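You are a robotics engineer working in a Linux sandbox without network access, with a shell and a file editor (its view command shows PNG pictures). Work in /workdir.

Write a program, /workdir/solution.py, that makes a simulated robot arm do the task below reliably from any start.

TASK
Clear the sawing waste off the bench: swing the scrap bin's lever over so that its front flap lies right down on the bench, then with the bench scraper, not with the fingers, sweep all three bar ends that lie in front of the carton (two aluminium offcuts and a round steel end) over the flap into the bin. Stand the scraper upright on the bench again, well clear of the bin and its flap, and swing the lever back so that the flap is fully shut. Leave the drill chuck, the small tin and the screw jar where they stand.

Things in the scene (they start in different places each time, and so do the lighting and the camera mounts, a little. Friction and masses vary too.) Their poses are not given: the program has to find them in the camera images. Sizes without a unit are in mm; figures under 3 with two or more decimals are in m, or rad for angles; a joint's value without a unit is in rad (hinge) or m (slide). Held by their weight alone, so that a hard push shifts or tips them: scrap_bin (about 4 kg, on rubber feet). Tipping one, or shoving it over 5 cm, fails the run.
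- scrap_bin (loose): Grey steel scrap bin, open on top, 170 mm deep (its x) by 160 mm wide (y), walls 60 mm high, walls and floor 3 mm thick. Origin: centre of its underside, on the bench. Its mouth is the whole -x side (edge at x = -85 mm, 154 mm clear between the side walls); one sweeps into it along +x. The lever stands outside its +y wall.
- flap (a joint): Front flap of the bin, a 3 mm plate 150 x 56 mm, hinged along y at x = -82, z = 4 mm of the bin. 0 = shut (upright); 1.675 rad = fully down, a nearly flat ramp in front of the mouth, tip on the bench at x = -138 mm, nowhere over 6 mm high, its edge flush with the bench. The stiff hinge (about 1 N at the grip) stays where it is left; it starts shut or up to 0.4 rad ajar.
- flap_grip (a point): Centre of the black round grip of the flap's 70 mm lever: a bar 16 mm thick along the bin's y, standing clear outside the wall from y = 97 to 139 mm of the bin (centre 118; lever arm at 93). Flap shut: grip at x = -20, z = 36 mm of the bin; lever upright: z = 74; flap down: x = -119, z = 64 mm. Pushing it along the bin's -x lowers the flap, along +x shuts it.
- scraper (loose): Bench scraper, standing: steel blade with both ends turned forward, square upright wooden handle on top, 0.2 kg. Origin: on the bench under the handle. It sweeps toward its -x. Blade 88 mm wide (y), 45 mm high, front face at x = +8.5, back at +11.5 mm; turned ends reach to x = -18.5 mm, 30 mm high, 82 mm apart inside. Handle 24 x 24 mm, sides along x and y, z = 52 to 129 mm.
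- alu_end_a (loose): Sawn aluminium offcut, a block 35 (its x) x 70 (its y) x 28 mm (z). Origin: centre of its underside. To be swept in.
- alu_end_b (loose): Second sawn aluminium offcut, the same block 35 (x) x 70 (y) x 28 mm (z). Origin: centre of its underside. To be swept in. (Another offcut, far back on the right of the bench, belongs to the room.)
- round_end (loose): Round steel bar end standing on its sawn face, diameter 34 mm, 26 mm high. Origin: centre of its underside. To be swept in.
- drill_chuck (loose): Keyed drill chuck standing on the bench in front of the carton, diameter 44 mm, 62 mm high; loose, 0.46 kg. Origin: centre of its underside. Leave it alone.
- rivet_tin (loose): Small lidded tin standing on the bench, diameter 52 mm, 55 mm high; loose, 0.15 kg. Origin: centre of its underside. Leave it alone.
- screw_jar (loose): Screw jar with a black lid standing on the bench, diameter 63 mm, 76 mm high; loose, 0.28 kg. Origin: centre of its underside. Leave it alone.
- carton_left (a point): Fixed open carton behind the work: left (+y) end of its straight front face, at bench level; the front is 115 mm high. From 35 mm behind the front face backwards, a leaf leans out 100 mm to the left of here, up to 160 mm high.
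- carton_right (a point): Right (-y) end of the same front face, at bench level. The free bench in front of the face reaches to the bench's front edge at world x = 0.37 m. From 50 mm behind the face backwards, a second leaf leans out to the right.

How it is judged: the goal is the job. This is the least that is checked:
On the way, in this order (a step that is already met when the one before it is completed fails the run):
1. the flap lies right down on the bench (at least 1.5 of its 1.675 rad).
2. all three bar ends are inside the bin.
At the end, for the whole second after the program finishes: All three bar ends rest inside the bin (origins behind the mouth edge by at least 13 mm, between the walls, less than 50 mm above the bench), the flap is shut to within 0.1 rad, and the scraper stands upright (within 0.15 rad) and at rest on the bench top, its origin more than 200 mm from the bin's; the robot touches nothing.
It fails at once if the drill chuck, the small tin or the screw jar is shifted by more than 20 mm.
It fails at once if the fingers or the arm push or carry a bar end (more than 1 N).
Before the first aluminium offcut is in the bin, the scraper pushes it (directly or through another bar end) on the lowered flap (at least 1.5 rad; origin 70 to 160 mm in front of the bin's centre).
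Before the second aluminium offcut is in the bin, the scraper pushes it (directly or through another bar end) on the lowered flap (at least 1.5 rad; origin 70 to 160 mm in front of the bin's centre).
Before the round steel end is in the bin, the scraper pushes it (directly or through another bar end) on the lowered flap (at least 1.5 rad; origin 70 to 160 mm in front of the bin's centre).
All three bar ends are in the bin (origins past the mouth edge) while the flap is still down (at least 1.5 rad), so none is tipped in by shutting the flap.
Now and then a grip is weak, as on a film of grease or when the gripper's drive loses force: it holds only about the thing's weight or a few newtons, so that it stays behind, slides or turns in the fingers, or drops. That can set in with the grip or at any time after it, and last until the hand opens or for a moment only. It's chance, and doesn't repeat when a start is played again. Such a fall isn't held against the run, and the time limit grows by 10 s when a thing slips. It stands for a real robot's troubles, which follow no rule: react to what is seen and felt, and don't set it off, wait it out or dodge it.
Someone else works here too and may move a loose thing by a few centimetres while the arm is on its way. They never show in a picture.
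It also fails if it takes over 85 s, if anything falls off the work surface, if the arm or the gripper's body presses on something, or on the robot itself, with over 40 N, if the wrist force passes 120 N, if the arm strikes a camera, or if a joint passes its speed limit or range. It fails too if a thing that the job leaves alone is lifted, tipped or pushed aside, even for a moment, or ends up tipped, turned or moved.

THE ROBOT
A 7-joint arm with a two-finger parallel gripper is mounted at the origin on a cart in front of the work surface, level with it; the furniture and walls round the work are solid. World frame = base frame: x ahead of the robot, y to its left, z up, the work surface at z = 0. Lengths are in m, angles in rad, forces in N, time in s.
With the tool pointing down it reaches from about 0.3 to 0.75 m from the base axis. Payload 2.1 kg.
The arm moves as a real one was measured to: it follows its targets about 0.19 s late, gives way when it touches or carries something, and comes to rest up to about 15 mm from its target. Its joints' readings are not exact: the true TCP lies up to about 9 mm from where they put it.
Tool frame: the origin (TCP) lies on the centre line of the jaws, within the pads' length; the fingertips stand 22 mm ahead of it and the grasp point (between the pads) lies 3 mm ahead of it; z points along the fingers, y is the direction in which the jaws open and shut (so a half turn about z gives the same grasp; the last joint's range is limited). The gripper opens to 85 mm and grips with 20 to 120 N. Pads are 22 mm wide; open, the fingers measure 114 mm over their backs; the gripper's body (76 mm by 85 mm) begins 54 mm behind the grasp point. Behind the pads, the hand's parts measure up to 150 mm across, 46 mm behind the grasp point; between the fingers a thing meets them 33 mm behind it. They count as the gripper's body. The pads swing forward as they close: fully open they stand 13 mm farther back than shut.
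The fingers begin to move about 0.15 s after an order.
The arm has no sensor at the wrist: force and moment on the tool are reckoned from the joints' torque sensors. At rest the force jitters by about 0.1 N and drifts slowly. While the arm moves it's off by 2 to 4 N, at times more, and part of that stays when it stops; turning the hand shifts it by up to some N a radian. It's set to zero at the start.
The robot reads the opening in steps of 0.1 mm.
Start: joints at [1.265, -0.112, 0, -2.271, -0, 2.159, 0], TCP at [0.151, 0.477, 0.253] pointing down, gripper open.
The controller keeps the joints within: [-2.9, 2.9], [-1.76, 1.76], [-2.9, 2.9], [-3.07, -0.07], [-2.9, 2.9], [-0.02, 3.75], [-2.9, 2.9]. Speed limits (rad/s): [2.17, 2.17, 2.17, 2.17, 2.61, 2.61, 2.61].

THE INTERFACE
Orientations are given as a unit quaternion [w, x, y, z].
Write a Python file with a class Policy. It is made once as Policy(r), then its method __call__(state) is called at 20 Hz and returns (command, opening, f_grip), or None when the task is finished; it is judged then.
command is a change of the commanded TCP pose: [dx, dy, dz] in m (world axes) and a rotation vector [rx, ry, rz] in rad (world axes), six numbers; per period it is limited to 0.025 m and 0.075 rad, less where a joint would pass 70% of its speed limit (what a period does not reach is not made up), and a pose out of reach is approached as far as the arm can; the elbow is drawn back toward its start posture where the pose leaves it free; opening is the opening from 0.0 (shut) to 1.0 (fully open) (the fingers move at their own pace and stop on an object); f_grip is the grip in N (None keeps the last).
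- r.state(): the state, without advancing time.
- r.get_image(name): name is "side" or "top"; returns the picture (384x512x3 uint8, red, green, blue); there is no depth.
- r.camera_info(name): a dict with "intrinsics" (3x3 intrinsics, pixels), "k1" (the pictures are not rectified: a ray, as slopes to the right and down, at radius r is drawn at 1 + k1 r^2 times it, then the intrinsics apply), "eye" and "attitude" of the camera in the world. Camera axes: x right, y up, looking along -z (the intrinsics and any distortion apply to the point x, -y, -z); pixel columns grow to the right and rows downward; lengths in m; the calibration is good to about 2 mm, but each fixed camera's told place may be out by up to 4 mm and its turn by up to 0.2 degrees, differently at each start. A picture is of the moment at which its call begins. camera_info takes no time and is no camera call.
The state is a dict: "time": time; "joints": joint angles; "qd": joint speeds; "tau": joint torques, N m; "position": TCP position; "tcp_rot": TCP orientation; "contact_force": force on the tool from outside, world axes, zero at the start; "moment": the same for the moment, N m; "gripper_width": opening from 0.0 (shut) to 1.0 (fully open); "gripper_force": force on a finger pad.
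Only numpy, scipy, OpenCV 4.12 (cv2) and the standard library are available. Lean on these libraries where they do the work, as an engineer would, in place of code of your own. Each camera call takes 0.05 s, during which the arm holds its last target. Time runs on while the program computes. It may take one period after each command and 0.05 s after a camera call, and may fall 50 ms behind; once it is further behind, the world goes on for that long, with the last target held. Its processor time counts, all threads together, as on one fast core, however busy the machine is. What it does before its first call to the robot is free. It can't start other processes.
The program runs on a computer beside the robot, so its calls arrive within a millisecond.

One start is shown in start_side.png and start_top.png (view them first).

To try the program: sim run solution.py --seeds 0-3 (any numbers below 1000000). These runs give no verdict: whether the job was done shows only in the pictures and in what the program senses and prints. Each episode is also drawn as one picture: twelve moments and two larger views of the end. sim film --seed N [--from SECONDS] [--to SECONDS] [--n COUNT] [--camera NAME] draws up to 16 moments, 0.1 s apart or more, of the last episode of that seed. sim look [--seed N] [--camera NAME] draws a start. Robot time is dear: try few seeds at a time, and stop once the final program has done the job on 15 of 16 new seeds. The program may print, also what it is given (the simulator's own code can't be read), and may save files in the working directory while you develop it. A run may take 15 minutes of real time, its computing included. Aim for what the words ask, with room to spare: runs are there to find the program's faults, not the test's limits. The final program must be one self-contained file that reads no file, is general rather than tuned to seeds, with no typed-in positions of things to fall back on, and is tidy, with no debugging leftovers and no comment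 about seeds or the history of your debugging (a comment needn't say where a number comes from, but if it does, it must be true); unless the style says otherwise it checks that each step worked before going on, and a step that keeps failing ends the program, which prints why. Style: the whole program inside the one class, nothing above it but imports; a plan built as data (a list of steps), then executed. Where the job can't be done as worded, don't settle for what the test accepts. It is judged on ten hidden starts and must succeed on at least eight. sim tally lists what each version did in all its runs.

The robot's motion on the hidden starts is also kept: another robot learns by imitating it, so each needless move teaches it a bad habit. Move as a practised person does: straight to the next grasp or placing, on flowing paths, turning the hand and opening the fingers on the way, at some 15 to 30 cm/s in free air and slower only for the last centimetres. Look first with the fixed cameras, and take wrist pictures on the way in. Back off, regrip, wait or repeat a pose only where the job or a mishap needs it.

View /workdir/start_side.png

View /workdir/start_top.png

```bash
cd /workdir; ls -la; sim --help; which python python3; python3 -c "import cv2, scipy, numpy; print(cv2.__version__, scipy.__version__, numpy.__version__)"; nproc
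```

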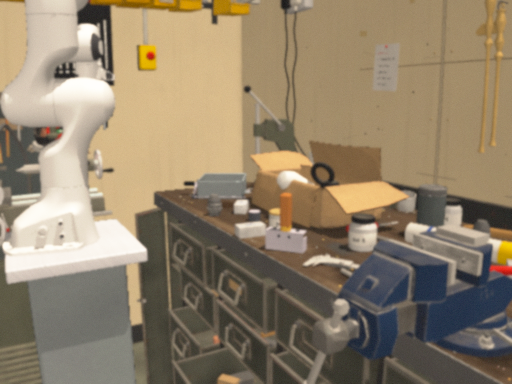

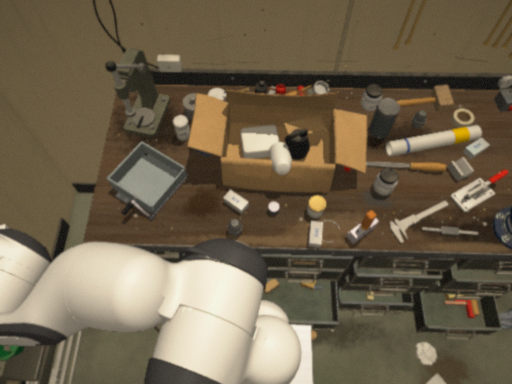

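```text
total 604
drwxr-xr-x  3 agent agent   4096 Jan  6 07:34 .
drwxr-xr-x 23 root  root    4096 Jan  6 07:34 ..
drwxr-xr-x  2 agent agent   4096 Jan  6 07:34 pics
-rw-r--r--  1 agent agent 295192 Jan  1  1970 start_side.png
-rw-r--r--  1 agent agent 307164 Jan  1  1970 start_top.png
usage: sim [-h] {run,look,film,tally} ...

positional arguments:
  {run,look,film,tally}

options:
  -h, --help            show this help message and exit
/bin/python
/bin/python3
4.12.0 1.16.1 2.3.5
4
```

```bash
cd /workdir; for c in run look film tally; do sim $c --help; done; ls pics; python3 -c "import matplotlib; print(matplotlib.__version__)"; pip list 2>/dev/null
```

```bash
cd /workdir; python3 -c "
import cv2
a=cv2.imread('start_top.png');cv2.imwrite('pics/z1.png',cv2.resize(a[110:270,80:420],None,fx=4,fy=4,interpolation=cv2.INTER_CUBIC))
a=cv2.imread('start_side.png');cv2.imwrite('pics/z2.png',cv2.resize(a[140:290,150:400],None,fx=5,fy=5,interpolation=cv2.INTER_CUBIC))"
```

```text
usage: sim run [-h] [--seeds SEEDS] [--film] program

positional arguments:
  program

options:
  -h, --help     show this help message and exit
  --seeds SEEDS
  --film
usage: sim look [-h] [--seed SEED] [--camera CAMERA]

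options:
  -h, --help       show this help message and exit
  --seed SEED
  --camera CAMERA
usage: sim film [-h] [--seed SEED] [--from START] [--to STOP] [--n N]
                [--camera CAMERA]

options:
  -h, --help       show this help message and exit
  --seed SEED
  --from START
  --to STOP
  --n N
  --camera CAMERA
usage: sim tally [-h] [program]

positional arguments:
  program

options:
  -h, --help  show this help message and exit
Traceback (most recent call last):
  File "<string>", line 1, in <module>
    import matplotlib; print(matplotlib.__version__)
    ^^^^^^^^^^^^^^^^^
ModuleNotFoundError: No module named 'matplotlib'
```

View /workdir/pics/z1.png

View /workdir/pics/z2.png

```bash
cd /workdir; time sim look --seed 1; ls pics; sim look --seed 2 --camera top
```

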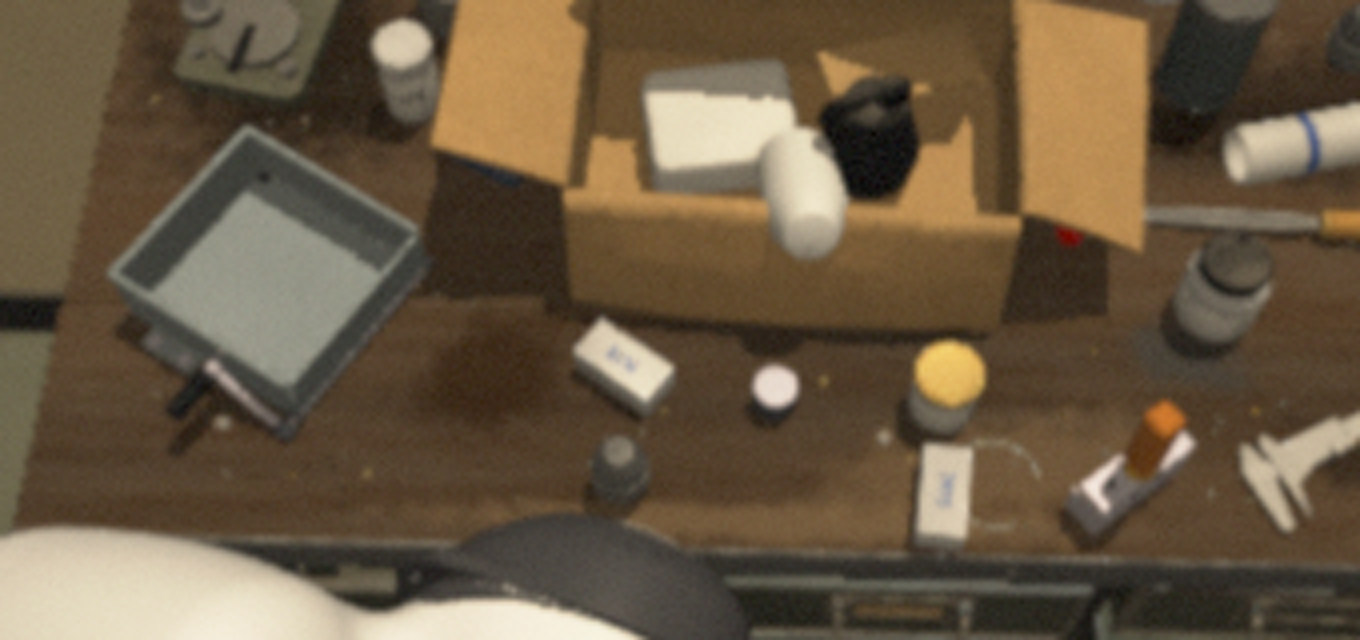

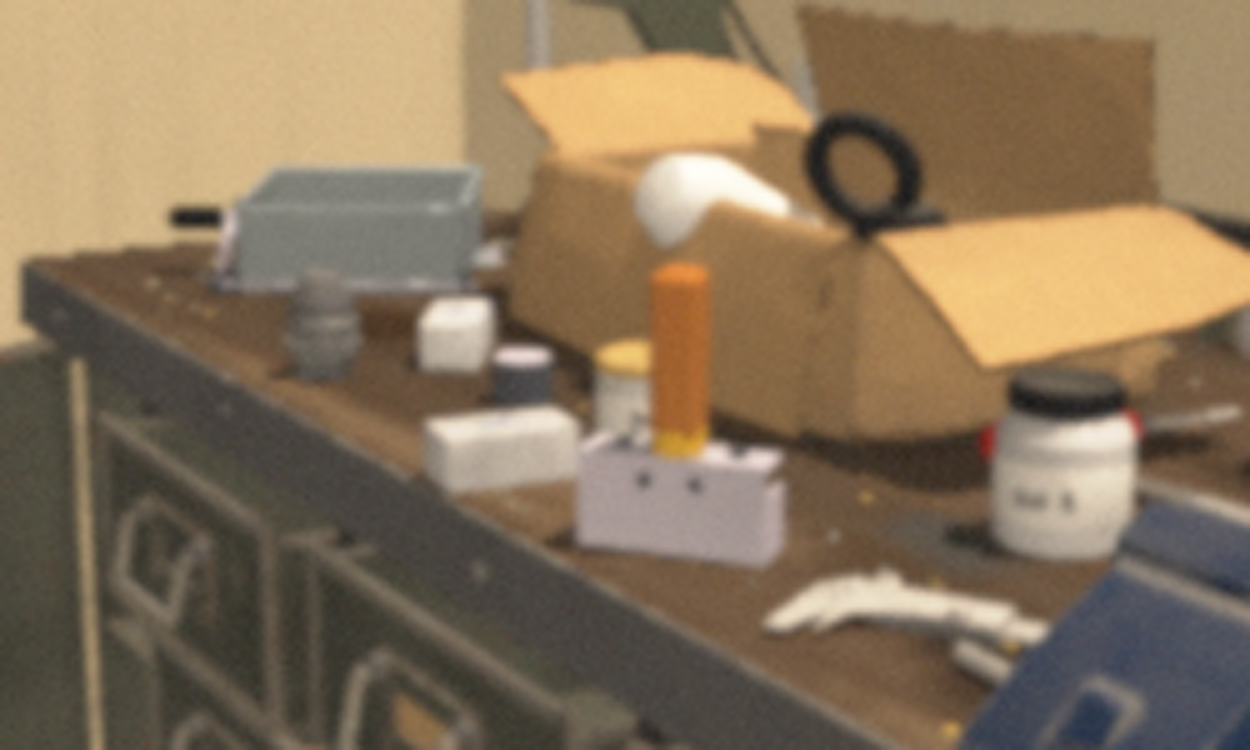

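```text
picture: /workdir/pics/look_1.png
look_1.png
z1.png
z2.png
picture: /workdir/pics/look_2.png

real	0m5.772s
user	0m0.030s
sys	0m0.004s
```

View /workdir/pics/look_1.png

View /workdir/pics/look_2.png

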